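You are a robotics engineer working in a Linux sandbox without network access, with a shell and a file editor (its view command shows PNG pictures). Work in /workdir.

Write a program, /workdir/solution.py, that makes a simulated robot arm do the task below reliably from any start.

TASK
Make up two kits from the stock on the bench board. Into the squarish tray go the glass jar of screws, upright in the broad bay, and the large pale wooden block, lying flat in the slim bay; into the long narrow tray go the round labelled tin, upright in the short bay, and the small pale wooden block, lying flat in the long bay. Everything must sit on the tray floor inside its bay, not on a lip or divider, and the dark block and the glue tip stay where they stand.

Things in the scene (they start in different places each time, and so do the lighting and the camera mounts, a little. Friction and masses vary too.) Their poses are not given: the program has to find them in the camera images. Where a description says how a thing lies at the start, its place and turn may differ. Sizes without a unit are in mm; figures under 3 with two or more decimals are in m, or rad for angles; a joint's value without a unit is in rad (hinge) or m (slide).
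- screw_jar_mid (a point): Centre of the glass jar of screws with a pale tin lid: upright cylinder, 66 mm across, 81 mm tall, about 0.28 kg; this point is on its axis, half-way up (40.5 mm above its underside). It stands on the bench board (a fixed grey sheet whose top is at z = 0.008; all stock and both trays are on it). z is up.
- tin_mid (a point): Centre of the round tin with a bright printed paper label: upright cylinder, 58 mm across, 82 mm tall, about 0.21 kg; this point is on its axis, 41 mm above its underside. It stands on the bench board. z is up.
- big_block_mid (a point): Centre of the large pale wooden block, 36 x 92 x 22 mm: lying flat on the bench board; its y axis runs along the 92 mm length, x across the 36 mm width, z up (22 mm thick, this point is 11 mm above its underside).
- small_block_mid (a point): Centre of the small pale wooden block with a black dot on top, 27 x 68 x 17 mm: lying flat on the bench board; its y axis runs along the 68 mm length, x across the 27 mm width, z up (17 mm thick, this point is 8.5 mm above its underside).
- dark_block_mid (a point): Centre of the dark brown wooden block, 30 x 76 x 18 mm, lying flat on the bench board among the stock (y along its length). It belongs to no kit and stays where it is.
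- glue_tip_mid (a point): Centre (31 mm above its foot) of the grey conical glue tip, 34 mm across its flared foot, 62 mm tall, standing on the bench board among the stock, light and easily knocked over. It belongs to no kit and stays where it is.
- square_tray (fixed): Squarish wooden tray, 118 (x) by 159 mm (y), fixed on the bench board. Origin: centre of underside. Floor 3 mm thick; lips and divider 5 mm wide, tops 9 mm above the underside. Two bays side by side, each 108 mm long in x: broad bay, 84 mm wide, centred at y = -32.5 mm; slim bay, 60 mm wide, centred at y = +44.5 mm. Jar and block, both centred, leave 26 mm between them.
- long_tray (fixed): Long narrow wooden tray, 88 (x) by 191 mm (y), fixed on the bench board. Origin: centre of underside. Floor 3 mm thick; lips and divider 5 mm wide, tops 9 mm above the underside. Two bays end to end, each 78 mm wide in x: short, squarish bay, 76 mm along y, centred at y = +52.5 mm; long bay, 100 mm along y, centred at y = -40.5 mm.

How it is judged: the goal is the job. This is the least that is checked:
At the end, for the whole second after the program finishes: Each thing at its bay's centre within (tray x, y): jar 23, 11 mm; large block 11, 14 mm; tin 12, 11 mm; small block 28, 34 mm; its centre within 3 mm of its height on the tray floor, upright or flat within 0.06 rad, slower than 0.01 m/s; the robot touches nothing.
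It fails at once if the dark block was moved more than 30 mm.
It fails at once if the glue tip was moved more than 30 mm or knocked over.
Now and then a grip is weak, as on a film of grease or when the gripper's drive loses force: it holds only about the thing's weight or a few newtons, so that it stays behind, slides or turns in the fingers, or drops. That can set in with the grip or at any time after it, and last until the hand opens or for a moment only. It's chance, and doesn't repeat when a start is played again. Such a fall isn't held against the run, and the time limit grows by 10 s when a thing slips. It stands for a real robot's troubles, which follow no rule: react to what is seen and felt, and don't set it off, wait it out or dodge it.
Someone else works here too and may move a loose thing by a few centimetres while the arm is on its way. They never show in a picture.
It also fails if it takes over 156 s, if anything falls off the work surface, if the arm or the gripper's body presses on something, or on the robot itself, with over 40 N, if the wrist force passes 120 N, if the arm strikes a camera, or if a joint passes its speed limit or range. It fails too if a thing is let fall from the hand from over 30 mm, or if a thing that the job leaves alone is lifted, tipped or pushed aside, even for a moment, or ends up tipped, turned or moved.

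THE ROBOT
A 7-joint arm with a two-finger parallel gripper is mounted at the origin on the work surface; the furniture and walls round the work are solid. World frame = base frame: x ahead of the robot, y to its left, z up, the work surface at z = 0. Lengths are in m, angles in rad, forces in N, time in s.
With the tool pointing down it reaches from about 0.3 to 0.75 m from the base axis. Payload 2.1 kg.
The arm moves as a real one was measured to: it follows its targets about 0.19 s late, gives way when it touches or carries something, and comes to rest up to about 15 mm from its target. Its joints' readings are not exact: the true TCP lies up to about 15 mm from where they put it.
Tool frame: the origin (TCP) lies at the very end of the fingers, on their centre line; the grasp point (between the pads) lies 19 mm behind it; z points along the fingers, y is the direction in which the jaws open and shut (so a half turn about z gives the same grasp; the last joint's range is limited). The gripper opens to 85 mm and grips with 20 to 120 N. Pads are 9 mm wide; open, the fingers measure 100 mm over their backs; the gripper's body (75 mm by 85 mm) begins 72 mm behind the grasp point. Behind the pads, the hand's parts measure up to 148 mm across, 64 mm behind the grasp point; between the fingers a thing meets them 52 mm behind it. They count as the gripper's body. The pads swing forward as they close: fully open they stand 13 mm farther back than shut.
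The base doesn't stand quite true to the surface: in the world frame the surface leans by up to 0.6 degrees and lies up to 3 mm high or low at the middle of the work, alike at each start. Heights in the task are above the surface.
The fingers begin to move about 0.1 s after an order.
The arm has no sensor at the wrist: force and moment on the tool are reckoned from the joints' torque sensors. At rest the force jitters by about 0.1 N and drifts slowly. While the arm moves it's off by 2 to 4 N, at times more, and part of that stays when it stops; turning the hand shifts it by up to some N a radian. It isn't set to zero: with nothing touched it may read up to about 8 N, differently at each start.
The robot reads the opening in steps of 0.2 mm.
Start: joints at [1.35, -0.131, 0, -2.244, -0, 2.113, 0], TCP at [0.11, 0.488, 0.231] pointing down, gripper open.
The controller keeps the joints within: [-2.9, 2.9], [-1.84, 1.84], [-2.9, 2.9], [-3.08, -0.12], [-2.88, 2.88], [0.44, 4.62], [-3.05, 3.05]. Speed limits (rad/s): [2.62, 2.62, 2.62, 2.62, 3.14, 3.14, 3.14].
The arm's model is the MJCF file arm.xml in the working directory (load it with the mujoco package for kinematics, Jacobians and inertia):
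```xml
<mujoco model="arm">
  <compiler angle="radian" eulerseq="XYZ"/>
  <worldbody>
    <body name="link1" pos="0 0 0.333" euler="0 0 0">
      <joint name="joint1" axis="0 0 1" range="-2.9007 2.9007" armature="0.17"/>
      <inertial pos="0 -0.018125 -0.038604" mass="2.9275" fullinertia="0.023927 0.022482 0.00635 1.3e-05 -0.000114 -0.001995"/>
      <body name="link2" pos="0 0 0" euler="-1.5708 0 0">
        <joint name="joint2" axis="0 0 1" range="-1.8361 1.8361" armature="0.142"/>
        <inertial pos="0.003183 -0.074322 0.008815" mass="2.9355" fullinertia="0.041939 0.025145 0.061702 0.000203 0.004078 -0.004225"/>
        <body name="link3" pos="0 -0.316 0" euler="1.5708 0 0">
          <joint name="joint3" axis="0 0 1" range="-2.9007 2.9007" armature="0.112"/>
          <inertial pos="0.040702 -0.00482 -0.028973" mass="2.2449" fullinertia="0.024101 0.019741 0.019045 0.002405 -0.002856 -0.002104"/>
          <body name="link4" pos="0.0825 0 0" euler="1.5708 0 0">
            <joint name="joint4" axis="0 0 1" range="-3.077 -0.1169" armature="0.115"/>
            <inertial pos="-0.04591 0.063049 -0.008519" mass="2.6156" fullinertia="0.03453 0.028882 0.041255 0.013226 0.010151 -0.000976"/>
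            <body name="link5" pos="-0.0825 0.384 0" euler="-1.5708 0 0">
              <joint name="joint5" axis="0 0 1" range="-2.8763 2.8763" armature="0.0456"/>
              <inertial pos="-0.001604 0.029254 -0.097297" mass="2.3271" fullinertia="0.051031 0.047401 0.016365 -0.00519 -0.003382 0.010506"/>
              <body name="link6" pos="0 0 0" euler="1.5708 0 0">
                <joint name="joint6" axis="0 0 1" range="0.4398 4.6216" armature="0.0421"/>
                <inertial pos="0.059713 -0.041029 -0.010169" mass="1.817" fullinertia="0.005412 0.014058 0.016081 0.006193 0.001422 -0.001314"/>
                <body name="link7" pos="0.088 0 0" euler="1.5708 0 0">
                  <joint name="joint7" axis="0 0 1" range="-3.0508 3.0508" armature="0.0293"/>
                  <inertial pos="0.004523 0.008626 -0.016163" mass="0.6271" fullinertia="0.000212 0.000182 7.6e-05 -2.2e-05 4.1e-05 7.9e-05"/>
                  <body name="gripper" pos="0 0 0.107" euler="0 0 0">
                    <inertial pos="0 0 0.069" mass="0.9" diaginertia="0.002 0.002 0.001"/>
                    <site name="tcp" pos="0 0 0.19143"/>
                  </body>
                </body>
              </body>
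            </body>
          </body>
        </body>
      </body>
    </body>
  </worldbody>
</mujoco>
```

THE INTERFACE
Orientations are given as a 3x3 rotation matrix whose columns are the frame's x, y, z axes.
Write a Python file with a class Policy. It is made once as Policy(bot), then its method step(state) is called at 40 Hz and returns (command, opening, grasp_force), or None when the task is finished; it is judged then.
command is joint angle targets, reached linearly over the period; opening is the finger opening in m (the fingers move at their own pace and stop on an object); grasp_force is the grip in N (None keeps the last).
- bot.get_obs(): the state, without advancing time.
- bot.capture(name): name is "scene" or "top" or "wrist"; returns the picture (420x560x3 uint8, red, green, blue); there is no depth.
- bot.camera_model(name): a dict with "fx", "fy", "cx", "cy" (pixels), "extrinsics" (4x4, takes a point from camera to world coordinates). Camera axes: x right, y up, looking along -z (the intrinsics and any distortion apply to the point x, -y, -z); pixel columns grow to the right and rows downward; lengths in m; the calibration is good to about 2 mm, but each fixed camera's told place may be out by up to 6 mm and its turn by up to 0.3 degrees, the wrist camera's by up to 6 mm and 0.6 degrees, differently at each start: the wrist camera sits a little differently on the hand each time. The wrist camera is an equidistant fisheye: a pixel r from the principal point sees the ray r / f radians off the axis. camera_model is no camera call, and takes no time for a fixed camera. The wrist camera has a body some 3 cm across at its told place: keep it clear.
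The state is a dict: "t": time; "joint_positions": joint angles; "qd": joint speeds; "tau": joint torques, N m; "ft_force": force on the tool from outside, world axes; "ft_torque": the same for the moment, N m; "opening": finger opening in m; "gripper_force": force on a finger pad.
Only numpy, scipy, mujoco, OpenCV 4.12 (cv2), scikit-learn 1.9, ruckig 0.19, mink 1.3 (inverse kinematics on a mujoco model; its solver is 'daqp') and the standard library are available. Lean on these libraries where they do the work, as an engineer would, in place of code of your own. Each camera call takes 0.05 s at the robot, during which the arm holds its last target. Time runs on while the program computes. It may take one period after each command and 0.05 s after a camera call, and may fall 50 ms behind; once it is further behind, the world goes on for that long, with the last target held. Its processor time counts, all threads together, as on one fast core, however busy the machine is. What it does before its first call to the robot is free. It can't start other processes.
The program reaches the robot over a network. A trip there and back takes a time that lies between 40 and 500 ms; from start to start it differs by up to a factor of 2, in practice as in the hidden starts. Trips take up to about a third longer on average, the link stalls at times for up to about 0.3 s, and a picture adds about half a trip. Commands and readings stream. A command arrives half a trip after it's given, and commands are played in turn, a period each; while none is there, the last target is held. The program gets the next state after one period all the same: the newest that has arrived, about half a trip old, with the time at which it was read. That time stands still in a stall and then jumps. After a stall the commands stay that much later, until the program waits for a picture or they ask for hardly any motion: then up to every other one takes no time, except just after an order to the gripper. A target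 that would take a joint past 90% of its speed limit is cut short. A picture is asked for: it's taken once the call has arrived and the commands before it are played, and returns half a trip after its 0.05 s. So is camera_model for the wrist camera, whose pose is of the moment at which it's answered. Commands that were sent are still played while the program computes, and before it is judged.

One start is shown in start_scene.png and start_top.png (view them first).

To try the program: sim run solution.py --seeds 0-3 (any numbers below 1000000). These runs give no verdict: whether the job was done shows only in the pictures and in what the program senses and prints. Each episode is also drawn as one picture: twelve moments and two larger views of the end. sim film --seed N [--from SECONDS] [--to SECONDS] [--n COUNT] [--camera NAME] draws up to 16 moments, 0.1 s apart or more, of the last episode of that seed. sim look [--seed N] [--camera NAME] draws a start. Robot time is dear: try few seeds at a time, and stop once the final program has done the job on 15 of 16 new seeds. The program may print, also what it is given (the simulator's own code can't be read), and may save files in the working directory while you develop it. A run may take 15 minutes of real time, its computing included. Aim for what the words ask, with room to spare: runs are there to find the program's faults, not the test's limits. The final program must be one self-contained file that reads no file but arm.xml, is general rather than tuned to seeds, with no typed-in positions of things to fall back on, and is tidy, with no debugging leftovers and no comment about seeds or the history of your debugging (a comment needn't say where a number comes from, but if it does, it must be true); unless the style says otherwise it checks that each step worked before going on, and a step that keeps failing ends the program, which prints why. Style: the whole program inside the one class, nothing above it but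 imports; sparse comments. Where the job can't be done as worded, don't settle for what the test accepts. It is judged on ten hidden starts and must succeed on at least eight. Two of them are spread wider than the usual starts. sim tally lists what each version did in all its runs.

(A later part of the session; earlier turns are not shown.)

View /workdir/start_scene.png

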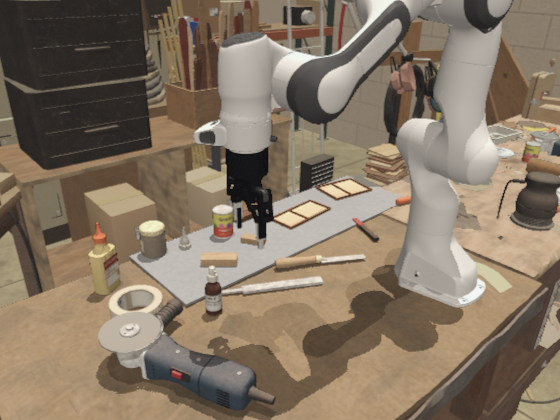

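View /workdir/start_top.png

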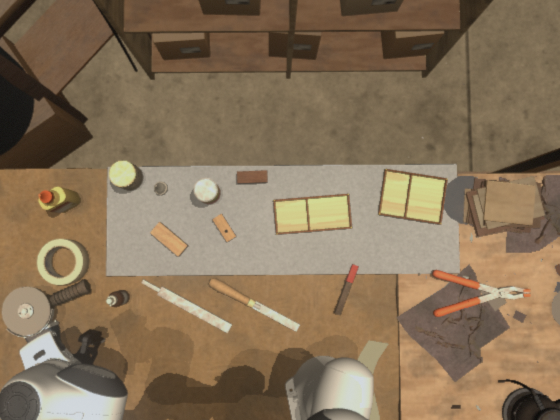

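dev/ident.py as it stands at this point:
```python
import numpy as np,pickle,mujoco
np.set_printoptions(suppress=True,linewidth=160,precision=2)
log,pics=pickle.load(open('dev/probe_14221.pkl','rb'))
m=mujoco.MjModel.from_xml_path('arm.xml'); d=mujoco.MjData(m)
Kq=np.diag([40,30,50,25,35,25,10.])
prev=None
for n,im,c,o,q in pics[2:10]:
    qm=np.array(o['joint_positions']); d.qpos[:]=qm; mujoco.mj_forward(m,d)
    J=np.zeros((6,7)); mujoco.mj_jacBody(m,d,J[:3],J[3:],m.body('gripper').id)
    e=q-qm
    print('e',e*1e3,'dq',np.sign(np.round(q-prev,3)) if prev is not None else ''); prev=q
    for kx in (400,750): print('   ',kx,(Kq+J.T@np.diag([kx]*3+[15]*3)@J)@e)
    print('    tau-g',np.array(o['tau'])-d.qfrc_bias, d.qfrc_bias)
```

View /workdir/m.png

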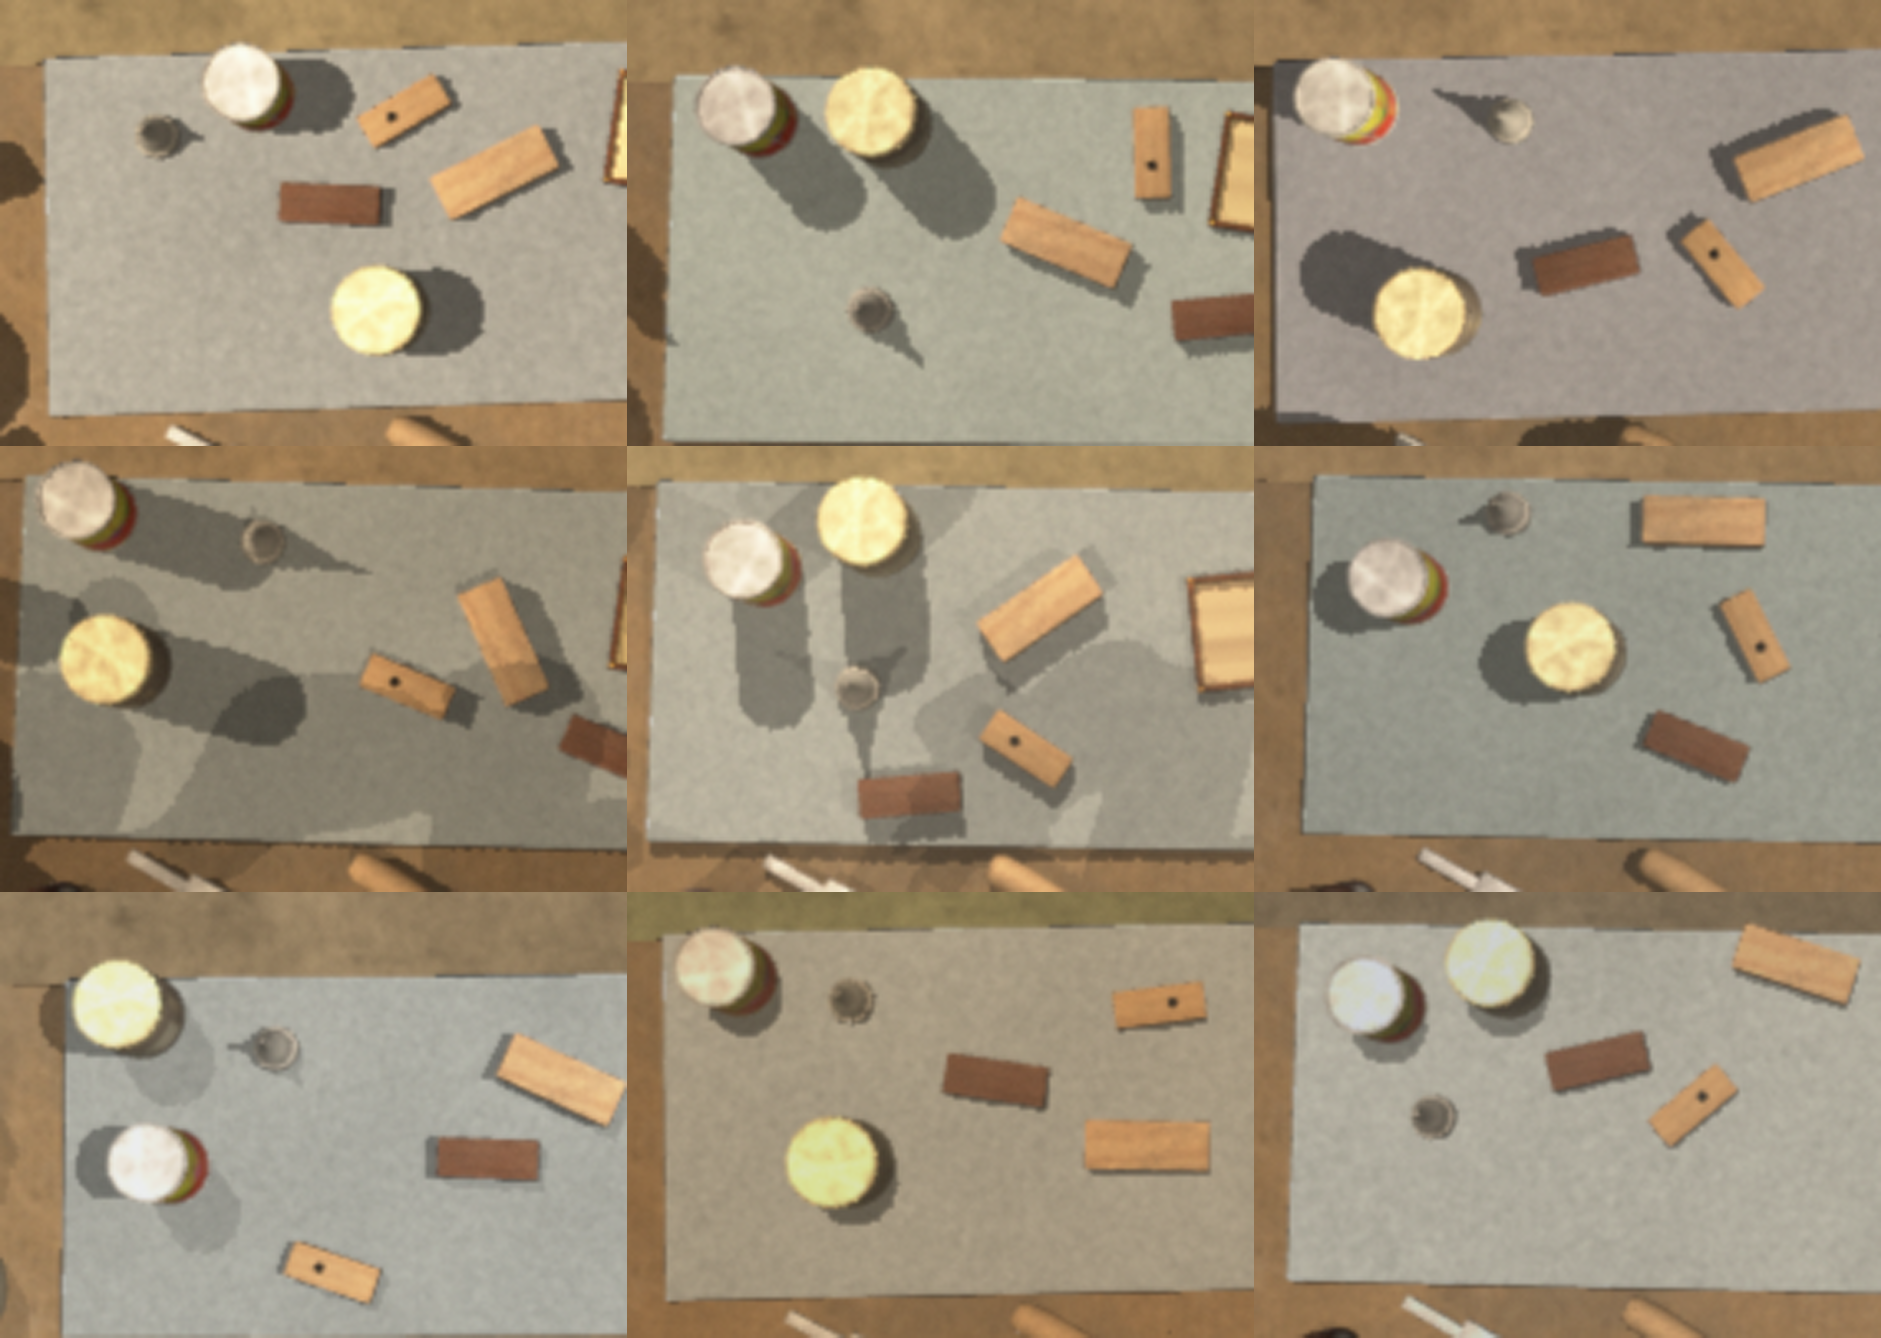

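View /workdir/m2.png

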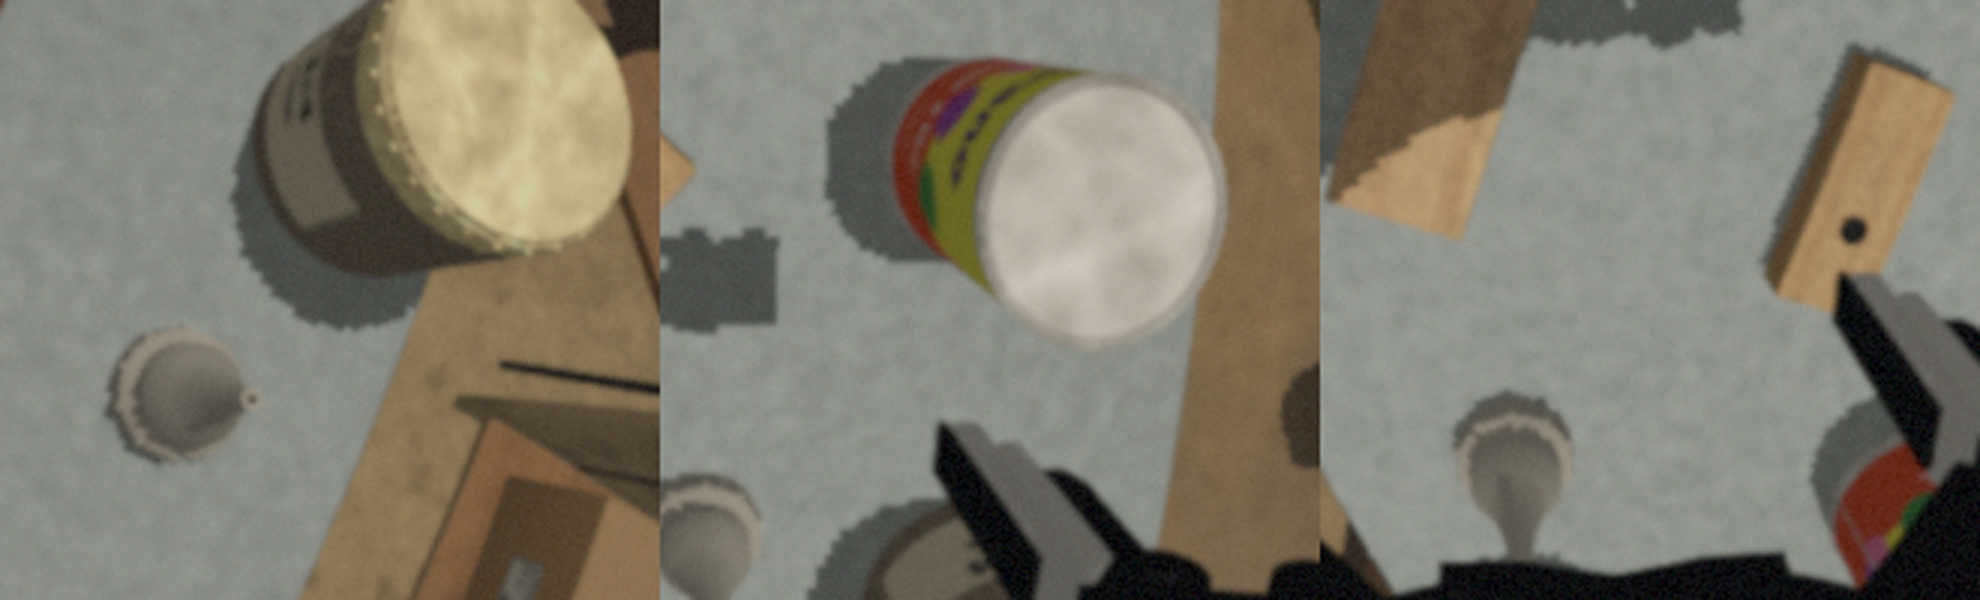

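```bash
cd /workdir; cat > solution.py <<'E'
from types import SimpleNamespace

import cv2
import mujoco
import numpy as np
from ruckig import InputParameter, Ruckig, Trajectory
from scipy.ndimage import gaussian_filter1d
from scipy.optimize import least_squares
from scipy.sparse.csgraph import dijkstra
from scipy.spatial import cKDTree
from scipy.spatial.transform import Rotation


class Policy:
    """Maps the board from above, then picks and places by the wrist camera.

    Poses are 4x4 with the origin on a thing's underside. The map is in the top camera's
    frame; adding `shift` gives the frame of the joint readings near the hand.
    """

    class Failure(Exception):
        pass

    DT = 0.025
    BOARD_Z, FLOOR, LIP = 0.008, 0.003, 0.009
    SIZE = {
        "square tray": (0.118, 0.159, 0.009), "long tray": (0.088, 0.191, 0.009),
        "jar": (0.066, 0.066, 0.081), "tin": (0.058, 0.058, 0.082),
        "dark block": (0.030, 0.076, 0.018), "large block": (0.036, 0.092, 0.022),
        "small block": (0.027, 0.068, 0.017), "glue tip": (0.034, 0.034, 0.062),
    }
    ROUND = {"jar": 0.032, "tin": 0.028, "glue tip": 0.015}  # radius of the circle looked for
    BAYS = {  # tray, centre along its y, bay size
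        "large block": ("square tray", 0.0445, (0.108, 0.060)),
        "small block": ("long tray", -0.0405, (0.078, 0.100)),
        "jar": ("square tray", -0.0325, (0.108, 0.084)),
        "tin": ("long tray", 0.0525, (0.078, 0.076)),
    }
    GRIP_Z = {"large block": 0.009, "small block": 0.006, "jar": 0.050, "tin": 0.051}
    MASS = {"large block": 0.04, "small block": 0.02, "jar": 0.28, "tin": 0.21}
    OPEN, GRIP_FORCE, HOVER, TRIES = 0.085, 60.0, 0.115, 5

    DRIVEN = [0, 1, 3, 5, 6]
    JOINT_K, TOOL_K = [40, 30, 50, 25, 35, 25, 10], [750, 750, 750, 15, 15, 15]
    JOINT_D, TOOL_D = [4, 6, 5, 5, 3, 2, 1], [37, 37, 37, 2, 2, 2]
    FRICTION = [[-0.5, -2.0, 0, -1.05, 0, -0.45, -0.35], [0.5, 0.9, 0, 1.7, 0, 0.58, 0.45]]

    def __init__(self, bot):
        self.bot = bot
        self.model = mujoco.MjModel.from_xml_path("arm.xml")
        self.data = mujoco.MjData(self.model)
        self.friction = np.array(self.FRICTION)
        self.torque, self.heading = np.zeros(7), np.zeros(7)
        self.opening, self.payload = self.OPEN, 0.0
        self.map, self.shift = {}, np.zeros(3)
        self.calibrated = False
        self.job = self.work()

    def step(self, state):
        self.state = state
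        try:
            next(self.job)
        except StopIteration:
            return None
        except self.Failure as why:
            print("Stopped:", why)
            return None
        return self.command, self.opening, self.GRIP_FORCE

    def say(self, text):
        print(f"{self.state['t']:6.1f} s  {text}")

    # ---- geometry

    @staticmethod
    def pose(p, yaw=0.0):
        T = np.eye(4)
        T[:2, :2] = [[np.cos(yaw), -np.sin(yaw)], [np.sin(yaw), np.cos(yaw)]]
        T[:3, 3] = p
        return T

    def tool(self, way):
        return self.pose(way[:3], way[3]) @ np.diag([1.0, -1, -1, 1])

    @staticmethod
    def yaw(T):
        return np.arctan2(T[1, 0], T[0, 0])

    @staticmethod
    def apply(T, points):
        return points @ T[:3, :3].T + T[:3, 3]

    @staticmethod
    def wrap(angle, period=np.pi):
        return (angle + period / 2) % period - period / 2

    @staticmethod
    def setback(opening):
        """How far the fingertips stand behind the TCP."""
        return 0.0572 - np.sqrt(0.0575 ** 2 - (opening / 2 - 0.0055) ** 2)

    def where(self, name):
        return self.pose(self.shift) @ self.map[name]

    def rings(self, name):
        """Points round a thing's underside and top."""
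        w, l, h = self.SIZE[name]
        a = np.linspace(0, 2 * np.pi, 32, endpoint=False)
        xy = np.c_[np.cos(a), np.sin(a)]
        if name not in self.ROUND:
            xy /= np.abs(xy).max(1, keepdims=True)
        return np.vstack([np.c_[xy * [w / 2, l / 2], np.full(32, z)] for z in (0, h)])

    def hand_slices(self, opening):
        """Cross-sections of each finger and its linkage, tool frame: (side, height, point, xyz)."""
        h = np.arange(0, 0.111, 0.005)
        inner = np.interp(h, [0, 0.055, 0.07], [opening / 2, opening / 2, 0])
        back = opening / 2 + np.array([0.008, 0.009, 0.015, 0.032])
        outer = np.interp(h, [0, 0.03, 0.05, 0.066, 0.1], [*back, max(back[-1], 0.069)])
        depth = np.interp(h, [0, 0.03, 0.045, 0.07, 0.09], [0.005, 0.007, 0.015, 0.02, 0.038])
        z = -h - self.setback(opening)
        side = np.stack([np.c_[s * depth, y, z] for s in (-1, 0, 1)
                         for y in (inner, (inner + outer) / 2, outer)], 1)
        return np.stack([side, side * [1, -1, 1]])

    def gap(self, name, points, flat=False):
        """Distance of points from a mapped thing, or from its footprint."""
        w, l, h = self.SIZE[name]
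        p = self.apply(np.linalg.inv(self.where(name)), points)
        if name in self.ROUND:
            taper = 0.7 * np.clip(p[:, 2] / h, 0, 1) if name == "glue tip" and not flat else 0
            side = np.hypot(p[:, 0], p[:, 1]) - w / 2 * (1 - taper)
        else:
            d = np.abs(p[:, :2]) - [w / 2, l / 2]
            side = np.linalg.norm(d.clip(0), axis=1) + d.max(1).clip(None, 0)
        over = p[:, 2] - h
        return side if flat else np.where(over > 0, np.hypot(side.clip(0), over), side)

    def clearance(self, points, skip):
        return min((self.gap(n, points).min(), n) for n in self.map if n != skip and "tray" not in n)

    def overhang(self, points):
        p = self.apply(np.linalg.inv(self.board), points - self.shift)
        return (np.abs(p[:, :2]) - self.board_half).max(1)

    # ---- vision

    @staticmethod
    def project(view, points):
        p = (points - view.T[:3, 3]) @ view.T[:3, :3] * [1, -1, -1]
        if view.fisheye:
            r = np.hypot(p[..., 0], p[..., 1]) + 1e-9
            scale = np.arctan2(r, p[..., 2]) / r
        else:
            scale = 1 / p[..., 2]
        return p[..., :2] * scale[..., None] * view.f + view.c

    @staticmethod
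    def sample(image, pixels):
        return cv2.remap(image, pixels.astype(np.float32), None, cv2.INTER_LINEAR)

    @staticmethod
    def make_view(image, camera, T, fisheye):
        return SimpleNamespace(image=image.astype(np.float32) + 8, T=T, fisheye=fisheye,
                               free=np.ones(image.shape[:2], np.float32),
                               f=np.array([camera["fx"], camera["fy"]]),
                               c=np.array([camera["cx"], camera["cy"]]))

    def hide(self, view, points, margin=3):
        hull = cv2.convexHull(self.project(view, points).round().astype(np.int32))
        cv2.fillConvexPoly(view.free, hull, 0)
        cv2.polylines(view.free, [hull], True, 0, 2 * margin)

    def hide_hand(self, view, opening):
        for side in self.apply(view.hand, self.hand_slices(opening)):
            for pair in zip(side, side[1:]):
                self.hide(view, np.vstack(pair), 2)

    @staticmethod
    def tint(rgb):
        return -np.diff(np.log(np.maximum(rgb, 1)), axis=-1)

    def balance(self, view):
        """Takes the board's tint in this picture as neutral."""
        u = np.mgrid[-1:1:30j, -1:1:60j].reshape(2, -1).T * self.board_half
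        px = self.project(view, self.apply(self.board, np.c_[u, np.zeros(len(u))]) + self.shift)[None]
        tint = self.tint(self.sample(view.image, px)[self.sample(view.free, px) > 0.99])
        warmth = tint.sum(1)
        view.neutral = np.median(tint[warmth <= np.percentile(warmth, 40)], 0) if len(tint) else np.zeros(2)

    def likeness(self, view, name, rgb):
        red, yellow = np.moveaxis(self.tint(rgb) - view.neutral, -1, 0)
        if name == "dark block":
            margin = np.minimum(red - 0.2, red - yellow)
        elif "block" in name:
            margin = np.minimum(np.minimum(red - 0.05, yellow - 0.1), yellow - red + 0.08)
        elif name == "jar":
            margin = np.minimum(yellow - 0.09, 0.16 - red)
        elif name == "tin":
            margin = np.minimum(0.11 - yellow, 0.2 - red)
        elif name == "glue tip":
            margin = 0.2 - np.maximum(red, yellow)
        else:
            margin = yellow - 0.1
        return np.clip(0.5 + margin / 0.08, 0, 1).astype(np.float32)

    def outline(self, name, T, eye):
        """The edges seen from `eye`, in the thing's frame: points, tangents and outward directions."""
        if name == "pads":
            y, tip = self.state["opening"] / 2, -self.setback(self.state["opening"])
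            rows = [((x, s * y, tip - h), (0, 0, 1), (x, 0, 0)) for s in (-1, 1)
                    for x in (-0.0045, 0.0045) for h in np.linspace(0.006, 0.03, 12)]
            rows += [((x, s * y, tip), (1, 0, 0), (0, 0, 0.004)) for s in (-1, 1)
                     for x in np.linspace(-0.001, 0.003, 6)]
            return np.array(rows, float).transpose(1, 0, 2)
        w, l, h = self.SIZE[name]
        if name in self.ROUND:
            a = np.linspace(0, 2 * np.pi, 64, endpoint=False)
            out = np.c_[np.cos(a), np.sin(a), 0 * a]
            z = 0.004 if name == "glue tip" else h
            return out * self.ROUND[name] + [0, 0, z], np.cross([0, 0, 1], out), out
        eye = self.apply(np.linalg.inv(T), eye)
        tray = "tray" in name
        boxes = [b[1:] for b in self.BAYS.values() if b[0] == name] if tray else [(0, (w, l))]
        rows = []
        for y, size in boxes:
            for axis, sign in ((0, -1), (0, 1), (1, -1), (1, 1)):
                out, along = sign * np.eye(3)[axis], np.eye(3)[1 - axis]
                mid = out * size[axis] / 2 + [0, y, 0]
                facing = out @ (eye - mid) > 0
                mid[2] = (self.LIP if facing else self.FLOOR) if tray else (0 if facing else h)
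                half = size[1 - axis] / 2 - 0.004
                count = int(half / 0.002) if tray else 16
                rows += [(mid + s * along, along, out) for s in np.linspace(-half, half, count)]
        return np.array(rows).transpose(1, 0, 2)

    def image_edges(self, view, T, outline):
        points, along, out = outline
        px, ahead, outside = (self.project(view, self.apply(T, points + 1e-3 * d)) for d in (0, along, out))
        normal = (ahead - px)[:, ::-1] * [1, -1]
        normal *= np.sign(((outside - px) * normal).sum(1))[:, None]
        return px, normal / (np.linalg.norm(normal, axis=1, keepdims=True) + 1e-12)

    def fit(self, view, name, T, sigma, spans=(5, 3, 2)):
        """Snaps the outline to the picture's edges. Returns the pose and the share of it that fits."""
        sigma = np.array(sigma)
        live = sigma > 0

        def moved(x):
            full, D = np.zeros(6), np.eye(4)
            full[live] = x * sigma[live]
            D[:3, :3], D[:3, 3] = Rotation.from_rotvec(full[3:]).as_matrix(), full[:3]
            return T @ D

        x = np.zeros(live.sum())
        for span in spans:
            outline = self.outline(name, moved(x), view.T[:3, 3])
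            px, normal = self.image_edges(view, moved(x), outline)
            steps = np.arange(-span - 1, span + 1.1, 0.5)
            line = px[:, None] + normal[:, None] * steps[:, None]
            seen = self.sample(view.free, line).min(1) > 0.99
            if seen.mean() < 0.3:
                return T, 0.0
            rgb = self.sample(view.image, line)[seen]
            level = rgb.mean((1, 2))[:, None]
            slope = (rgb[:, 4:] - rgb[:, :-4]) / level[..., None]
            light = slope.mean(2)
            colour = np.linalg.norm(np.cross(rgb[:, 2:-2] / level[..., None], slope), axis=2) / 3
            if name == "pads":
                edge = light * (rgb[:, :-4].mean(2) < rgb.mean(2).min(1, keepdims=True) + 25)
            elif "tray" in name:
                edge = -0.4 * light
            elif "block" in name:
                edge = 5 * colour + 0.1 * np.tanh(np.abs(light) / 0.2)
            else:
                edge = 3 * colour + np.abs(light)
            steps = steps[2:-2]
            weight = (edge * np.exp(-0.5 * (steps / span) ** 2)).clip(1e-6)
            near = np.abs(steps - steps[weight.argmax(1)][:, None]) < 1.1
            peak = near * edge.clip(1e-6) ** 3
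            found = px[seen] + normal[seen] * ((peak @ steps) / peak.sum(1))[:, None]
            strong = (near * edge).max(1) > 0.06
            points, normal = outline[0][seen], normal[seen]

            def miss(x):
                return ((self.project(view, self.apply(moved(x), points)) - found) * normal).sum(1)

            x = least_squares(lambda x: np.r_[miss(x)[strong] / 0.7, x], x, loss="cauchy",
                              f_scale=span / 2, max_nfev=8).x
        return moved(x), float(np.mean(strong & (np.abs(miss(x)) < 1.0)))

    def search(self, view, name, centre, reach, yaws, allowed=None):
        """Correlates the outline with the picture rectified at its height. Returns the best pose."""
        res, eye = (0.002 if view.fisheye else 0.0025), view.T[:3, 3]
        w, l, h = self.SIZE[name]
        z = centre[2] + (0.004 if name == "glue tip" else h)
        r = int((np.hypot(w, l) / 2 + 0.012) / res)
        nx, ny = (np.broadcast_to(reach, 2) / res).astype(int)
        grid = np.moveaxis(np.mgrid[-nx - r:nx + r + 1, -ny - r:ny + r + 1, :1][..., 0], 0, -1) * res
        px = self.project(view, grid + [centre[0], centre[1], z])
        rgb = self.sample(view.image, px).clip(1)
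        free = cv2.erode(self.sample(view.free, px), np.ones((3, 3))) > 0.99
        light = np.log(rgb.mean(2))
        channels = np.dstack([light * (0.4 if "block" in name else 1), 2.5 * self.tint(rgb)])
        gx, gy = (cv2.Sobel(channels, -1, *d, scale=1 / 8) for d in ((0, 1), (1, 0)))
        if "tray" in name:
            field = -np.dstack([gx[..., 0], gy[..., 0]]) / (np.hypot(gx[..., :1], gy[..., :1]) + 0.06)
        else:
            field = np.dstack([(gx * gx - gy * gy).sum(2), 2 * (gx * gy).sum(2)])
            field /= (gx * gx + gy * gy).sum(2)[..., None] + 0.03 ** 2
        field = (field * free[..., None]).astype(np.float32)
        like = np.where(free, self.likeness(view, name, rgb), 0.7).astype(np.float32)
        side = 2 * int(0.35 * w / res) + 1
        gate = cv2.blur(like, (side, side))[r:-r, r:-r]
        places = grid[r:-r, r:-r] + centre
        if allowed:
            gate = gate * allowed(places.reshape(-1, 3)).reshape(gate.shape)
        best = (-np.inf, None)
        for yaw in yaws:
            T = self.pose(centre, yaw)
            points, _, out = self.outline(name, T, eye)
            rays, out = self.apply(T, points) - eye, out @ T[:3, :3].T
            cells = ((eye + rays * (z - eye[2]) / rays[:, 2:] - centre)[:, :2] / res + r).round()
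            angle = np.arctan2(out[:, 1], out[:, 0]) * (1 if "tray" in name else 2)
            stamp = np.zeros((2 * r + 1, 2 * r + 1, 2), np.float32)
            np.add.at(stamp, tuple(cells.astype(int).clip(0, 2 * r).T), np.c_[np.cos(angle), np.sin(angle)])
            score = cv2.matchTemplate(field, stamp / len(points), cv2.TM_CCORR) * gate
            at = np.unravel_index(score.argmax(), score.shape)
            if score[at] > best[0]:
                best = (float(score[at]), self.pose(places[at], yaw))
        return best

    def locate(self, view, name, guess, reach, turn, z_sigma=0.01):
        yaws = [0] if name in self.ROUND else self.yaw(guess) + np.arange(-turn, turn + 0.01, 0.1)
        score, T = self.search(view, name, guess[:3, 3], reach, yaws)
        if score < 0.2:
            return None
        if name in self.ROUND:
            T, share = self.fit(view, name, T, [0.01, 0.01, min(z_sigma, 0.0005), 0, 0, 0])
        else:
            T, share = self.fit(view, name, T, [0.01, 0.01, z_sigma, 0, 0, 0.2], (7, 4, 2))
        return T if share > 0.6 else None

    def top_view(self):
        image = self.bot.capture("top")
        camera = self.bot.camera_model("top")
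        return self.make_view(image, camera, np.array(camera["extrinsics"]), False)

    def find_board(self, view):
        """The board is the largest cool-coloured patch within the arm's reach."""
        grid = np.moveaxis(np.mgrid[0.2:0.8:0.004, -0.75:0.75:0.004, self.BOARD_Z:1][..., 0], 0, -1)
        px = self.project(view, grid)
        warmth = self.tint(cv2.blur(self.sample(view.image, px), (3, 3))).sum(2)
        inside = cv2.erode(self.sample(view.free, px), np.ones((5, 5))) > 0.99
        cool = inside & (warmth < np.percentile(warmth[inside], 12) + 0.13)
        cool = cv2.morphologyEx(cool.astype(np.uint8), cv2.MORPH_OPEN, np.ones((5, 5)))
        cool = cv2.morphologyEx(cool, cv2.MORPH_CLOSE, np.ones((5, 5)))
        _, labels, stats, _ = cv2.connectedComponentsWithStats(cool)
        patch = grid[labels == 1 + stats[1:, cv2.CC_STAT_AREA].argmax()][:, :2]
        centre, size, angle = cv2.minAreaRect(patch.astype(np.float32))
        self.board = self.pose([*centre, self.BOARD_Z], np.radians(angle))
        self.board_half = np.array(size) / 2 + 0.004

    def find_on_board(self, view, name):
        """Searches the whole board, away from the other mapped things."""
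        def allowed(points):
            ok = self.overhang(points + self.shift) < -0.008
            for other in self.map.keys() - {name}:
                if "tray" not in other or name not in self.map:
                    ok &= self.gap(other, points + self.shift, flat=True) > 0.4 * self.SIZE[name][0]
            return ok

        yaws = [0] if name in self.ROUND else np.arange(0, 2 * np.pi if "tray" in name else np.pi, 0.1)
        reach = np.abs(self.board[:2, :2]) @ self.board_half
        score, T = self.search(view, name, self.board[:3, 3], reach, yaws, allowed)
        if score < 0.2:
            raise self.Failure(f"the {name} can't be seen on the board")
        sigma = [0.005, 0.005, 0, 0, 0, 0 if name in self.ROUND else 0.1]
        self.map[name] = T if name == "glue tip" else self.fit(view, name, T, sigma, (2, 2))[0]

    def map_board(self, view):
        self.find_board(view)
        self.balance(view)
        for name in self.SIZE:
            self.find_on_board(view, name)

    def calibrate(self, view):
        """Corrects the wrist camera's mount from where it sees the finger pads."""
        starts = [view.hand @ self.pose([x, y, 0]) for x in (-0.004, 0, 0.004) for y in (-0.004, 0, 0.004)]
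        fits = [self.fit(view, "pads", T, [0.006, 0.006, 0.006, 0, 0, 0.004], (6, 3, 2)) for T in starts]
        T, share = max(fits, key=lambda f: f[1])
        if share > 0.8:
            self.mount = np.linalg.inv(T) @ view.T
            view.T = view.hand @ self.mount
            self.calibrated = True

    def work(self):
        yield
E
cat > dev/vt.py <<'E'
import sys; sys.path.insert(0,'.')
import numpy as np,cv2,pickle,time
from solution import Policy
np.set_printoptions(suppress=True,linewidth=160,precision=4)
log,pics=pickle.load(open('dev/probe_14221.pkl','rb'))
cam=pics[0][2]
def draw(P,v,im,n,T,k=2,col=(255,0,0)):
    px=P.project(v,P.apply(T,P.outline(n,T,v.T[:3,3])[0]))
    for u in px: cv2.circle(im,tuple(((u+.5)*k-.5).round().astype(int).tolist()),1 if k>2 else 0,col,-1)
if __name__=='__main__':
  out=[]
  for s in range(36):
    P=Policy(None); im=cv2.imread(f'dev/top_{s}.png')
    v=P.make_view(im[...,::-1],cam,cam['extrinsics'],False); P.find_board(v)
    c=dict(cam); k=np.clip(max(P.board_half)/0.448,.96,1.04); c['fx']*=k; c['fy']*=k
    v=P.make_view(im[...,::-1],c,cam['extrinsics'],False)
    sc=[]; o=P.search
    def w(*a):
        r=o(*a); sc.append(r[0]); return r
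    P.search=w
    t=time.time()
    try: P.map_board(v)
    except P.Failure as e: print(e)
    print(s,round(time.time()-t,2),P.board_half,np.round(sc,2))
    big=cv2.resize(im,None,fx=2,fy=2)
    cols=[(255,0,0),(0,0,255),(255,0,0),(0,0,255),(0,255,0),(255,0,0),(0,0,255),(255,0,255)]
    for (n,T),col in zip(P.map.items(),cols):
        px=P.project(v,P.apply(T,P.outline(n,T,v.T[:3,3])[0]))
        for u in px: cv2.circle(big,tuple((u*2+.5).round().astype(int).tolist()),1,col,-1)
    b=P.project(v,P.apply(P.board,np.array([[1,1,0],[1,-1,0],[-1,-1,0],[-1,1,0]])*[*P.board_half,0]))
    cv2.polylines(big,[(b*2).astype(np.int32)],True,(0,255,255))
    out.append(cv2.resize(big[270:600,170:990],None,fx=.6,fy=.6,interpolation=cv2.INTER_AREA))
  cv2.imwrite('m.png',np.vstack([np.hstack(out[i:i+4]) for i in range(0,36,4)]))
E
python dev/vt.py
```

View /workdir/m.png

```text
0 3.02 [0.142 0.448] [0.8  0.8  0.78 0.92 0.97 0.94 0.96 0.85]
1 3.09 [0.1368 0.4472] [0.64 0.62 0.94 0.91 0.96 0.95 0.97 0.81]
2 2.86 [0.1387 0.4492] [0.49 0.58 0.81 0.83 0.97 0.95 0.95 0.79]
3 3.45 [0.1423 0.4489] [0.66 0.67 0.86 0.86 0.95 0.96 0.98 0.87]
4 3.24 [0.1372 0.4483] [0.34 0.35 0.31 0.69 0.93 0.94 0.97 0.89]
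5 3.05 [0.1404 0.4469] [0.41 0.45 0.44 0.81 0.94 0.94 0.97 0.87]
6 3.28 [0.4483 0.1377] [0.52 0.46 0.23 0.69 0.95 0.91 0.94 0.87]
7 3.26 [0.1376 0.4489] [0.5  0.46 0.9  0.78 0.94 0.95 0.97 0.91]
8 3.51 [0.1407 0.447 ] [0.28 0.47 0.33 0.81 0.97 0.94 0.96 0.88]
9 3.56 [0.4463 0.1409] [0.51 0.53 0.47 0.85 0.95 0.95 0.95 0.85]
10 3.72 [0.14   0.4465] [0.67 0.61 0.95 0.85 0.97 0.98 0.98 0.82]
11 3.5 [0.4496 0.1402] [0.75 0.71 0.93 0.86 0.97 0.95 0.98 0.87]
12 3.47 [0.4478 0.1398] [0.47 0.6  0.37 0.88 0.95 0.96 0.96 0.92]
13 3.62 [0.1419 0.4476] [0.76 0.8  0.86 0.89 0.96 0.93 0.95 0.87]
14 3.49 [0.1375 0.4476] [0.51 0.57 0.89 0.81 0.95 0.95 0.95 0.78]
15 3.33 [0.1389 0.4522] [0.62 0.43 0.24 0.81 0.92 0.93 0.96 0.83]
16 3.13 [0.1376 0.4484] [0.36 0.46 0.47 0.76 0.94 0.92 0.95 0.87]
17 3.26 [0.1383 0.4522] [0.41 0.51 0.94 0.83 0.96 0.96 0.96 0.8 ]
18 3.13 [0.1412 0.4472] [0.79 0.75 0.89 0.93 0.98 0.97 0.97 0.76]
19 3.08 [0.1372 0.4481] [0.51 0.49 0.91 0.88 0.93 0.96 0.97 0.86]
20 3.37 [0.1422 0.4475] [0.74 0.78 0.96 0.88 0.95 0.96 0.96 0.46]
21 3.48 [0.4483 0.1396] [0.53 0.54 0.91 0.87 0.96 0.95 0.94 0.87]
22 3.23 [0.4471 0.1417] [0.37 0.5  0.27 0.9  0.94 0.93 0.97 0.84]
23 2.88 [0.4478 0.1454] [0.79 0.7  0.97 0.87 0.96 0.97 0.96 0.75]
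24 2.52 [0.4482 0.1396] [0.5  0.53 0.35 0.83 0.94 0.95 0.96 0.86]
25 2.66 [0.4492 0.1393] [0.49 0.53 0.9  0.87 0.95 0.95 0.96 0.71]
26 2.51 [0.136  0.4484] [0.46 0.39 0.87 0.8  0.95 0.93 0.96 0.8 ]
27 3.01 [0.4488 0.1369] [0.61 0.53 0.97 0.84 0.9  0.94 0.96 0.85]
28 3.15 [0.1368 0.4485] [0.47 0.6  0.62 0.9  0.95 0.97 0.97 0.79]
29 3.01 [0.45  0.136] [0.76 0.53 0.91 0.86 0.95 0.97 0.98 0.88]
30 3.17 [0.449  0.1415] [0.83 0.82 0.97 0.93 0.95 0.98 0.96 0.59]
31 2.99 [0.448 0.138] [0.48 0.42 0.59 0.89 0.94 0.97 0.97 0.87]
32 2.81 [0.448 0.138] [0.41 0.4  0.59 0.81 0.86 0.96 0.97 0.93]
33 2.37 [0.1367 0.449 ] [0.64 0.73 0.6  0.83 0.97 0.97 0.97 0.71]
34 2.68 [0.1383 0.4491] [0.45 0.44 0.52 0.84 0.77 0.91 0.94 0.81]
35 2.54 [0.45 0.14] [0.52 0.52 0.44 0.91 0.94 0.96 0.96 0.78]
```

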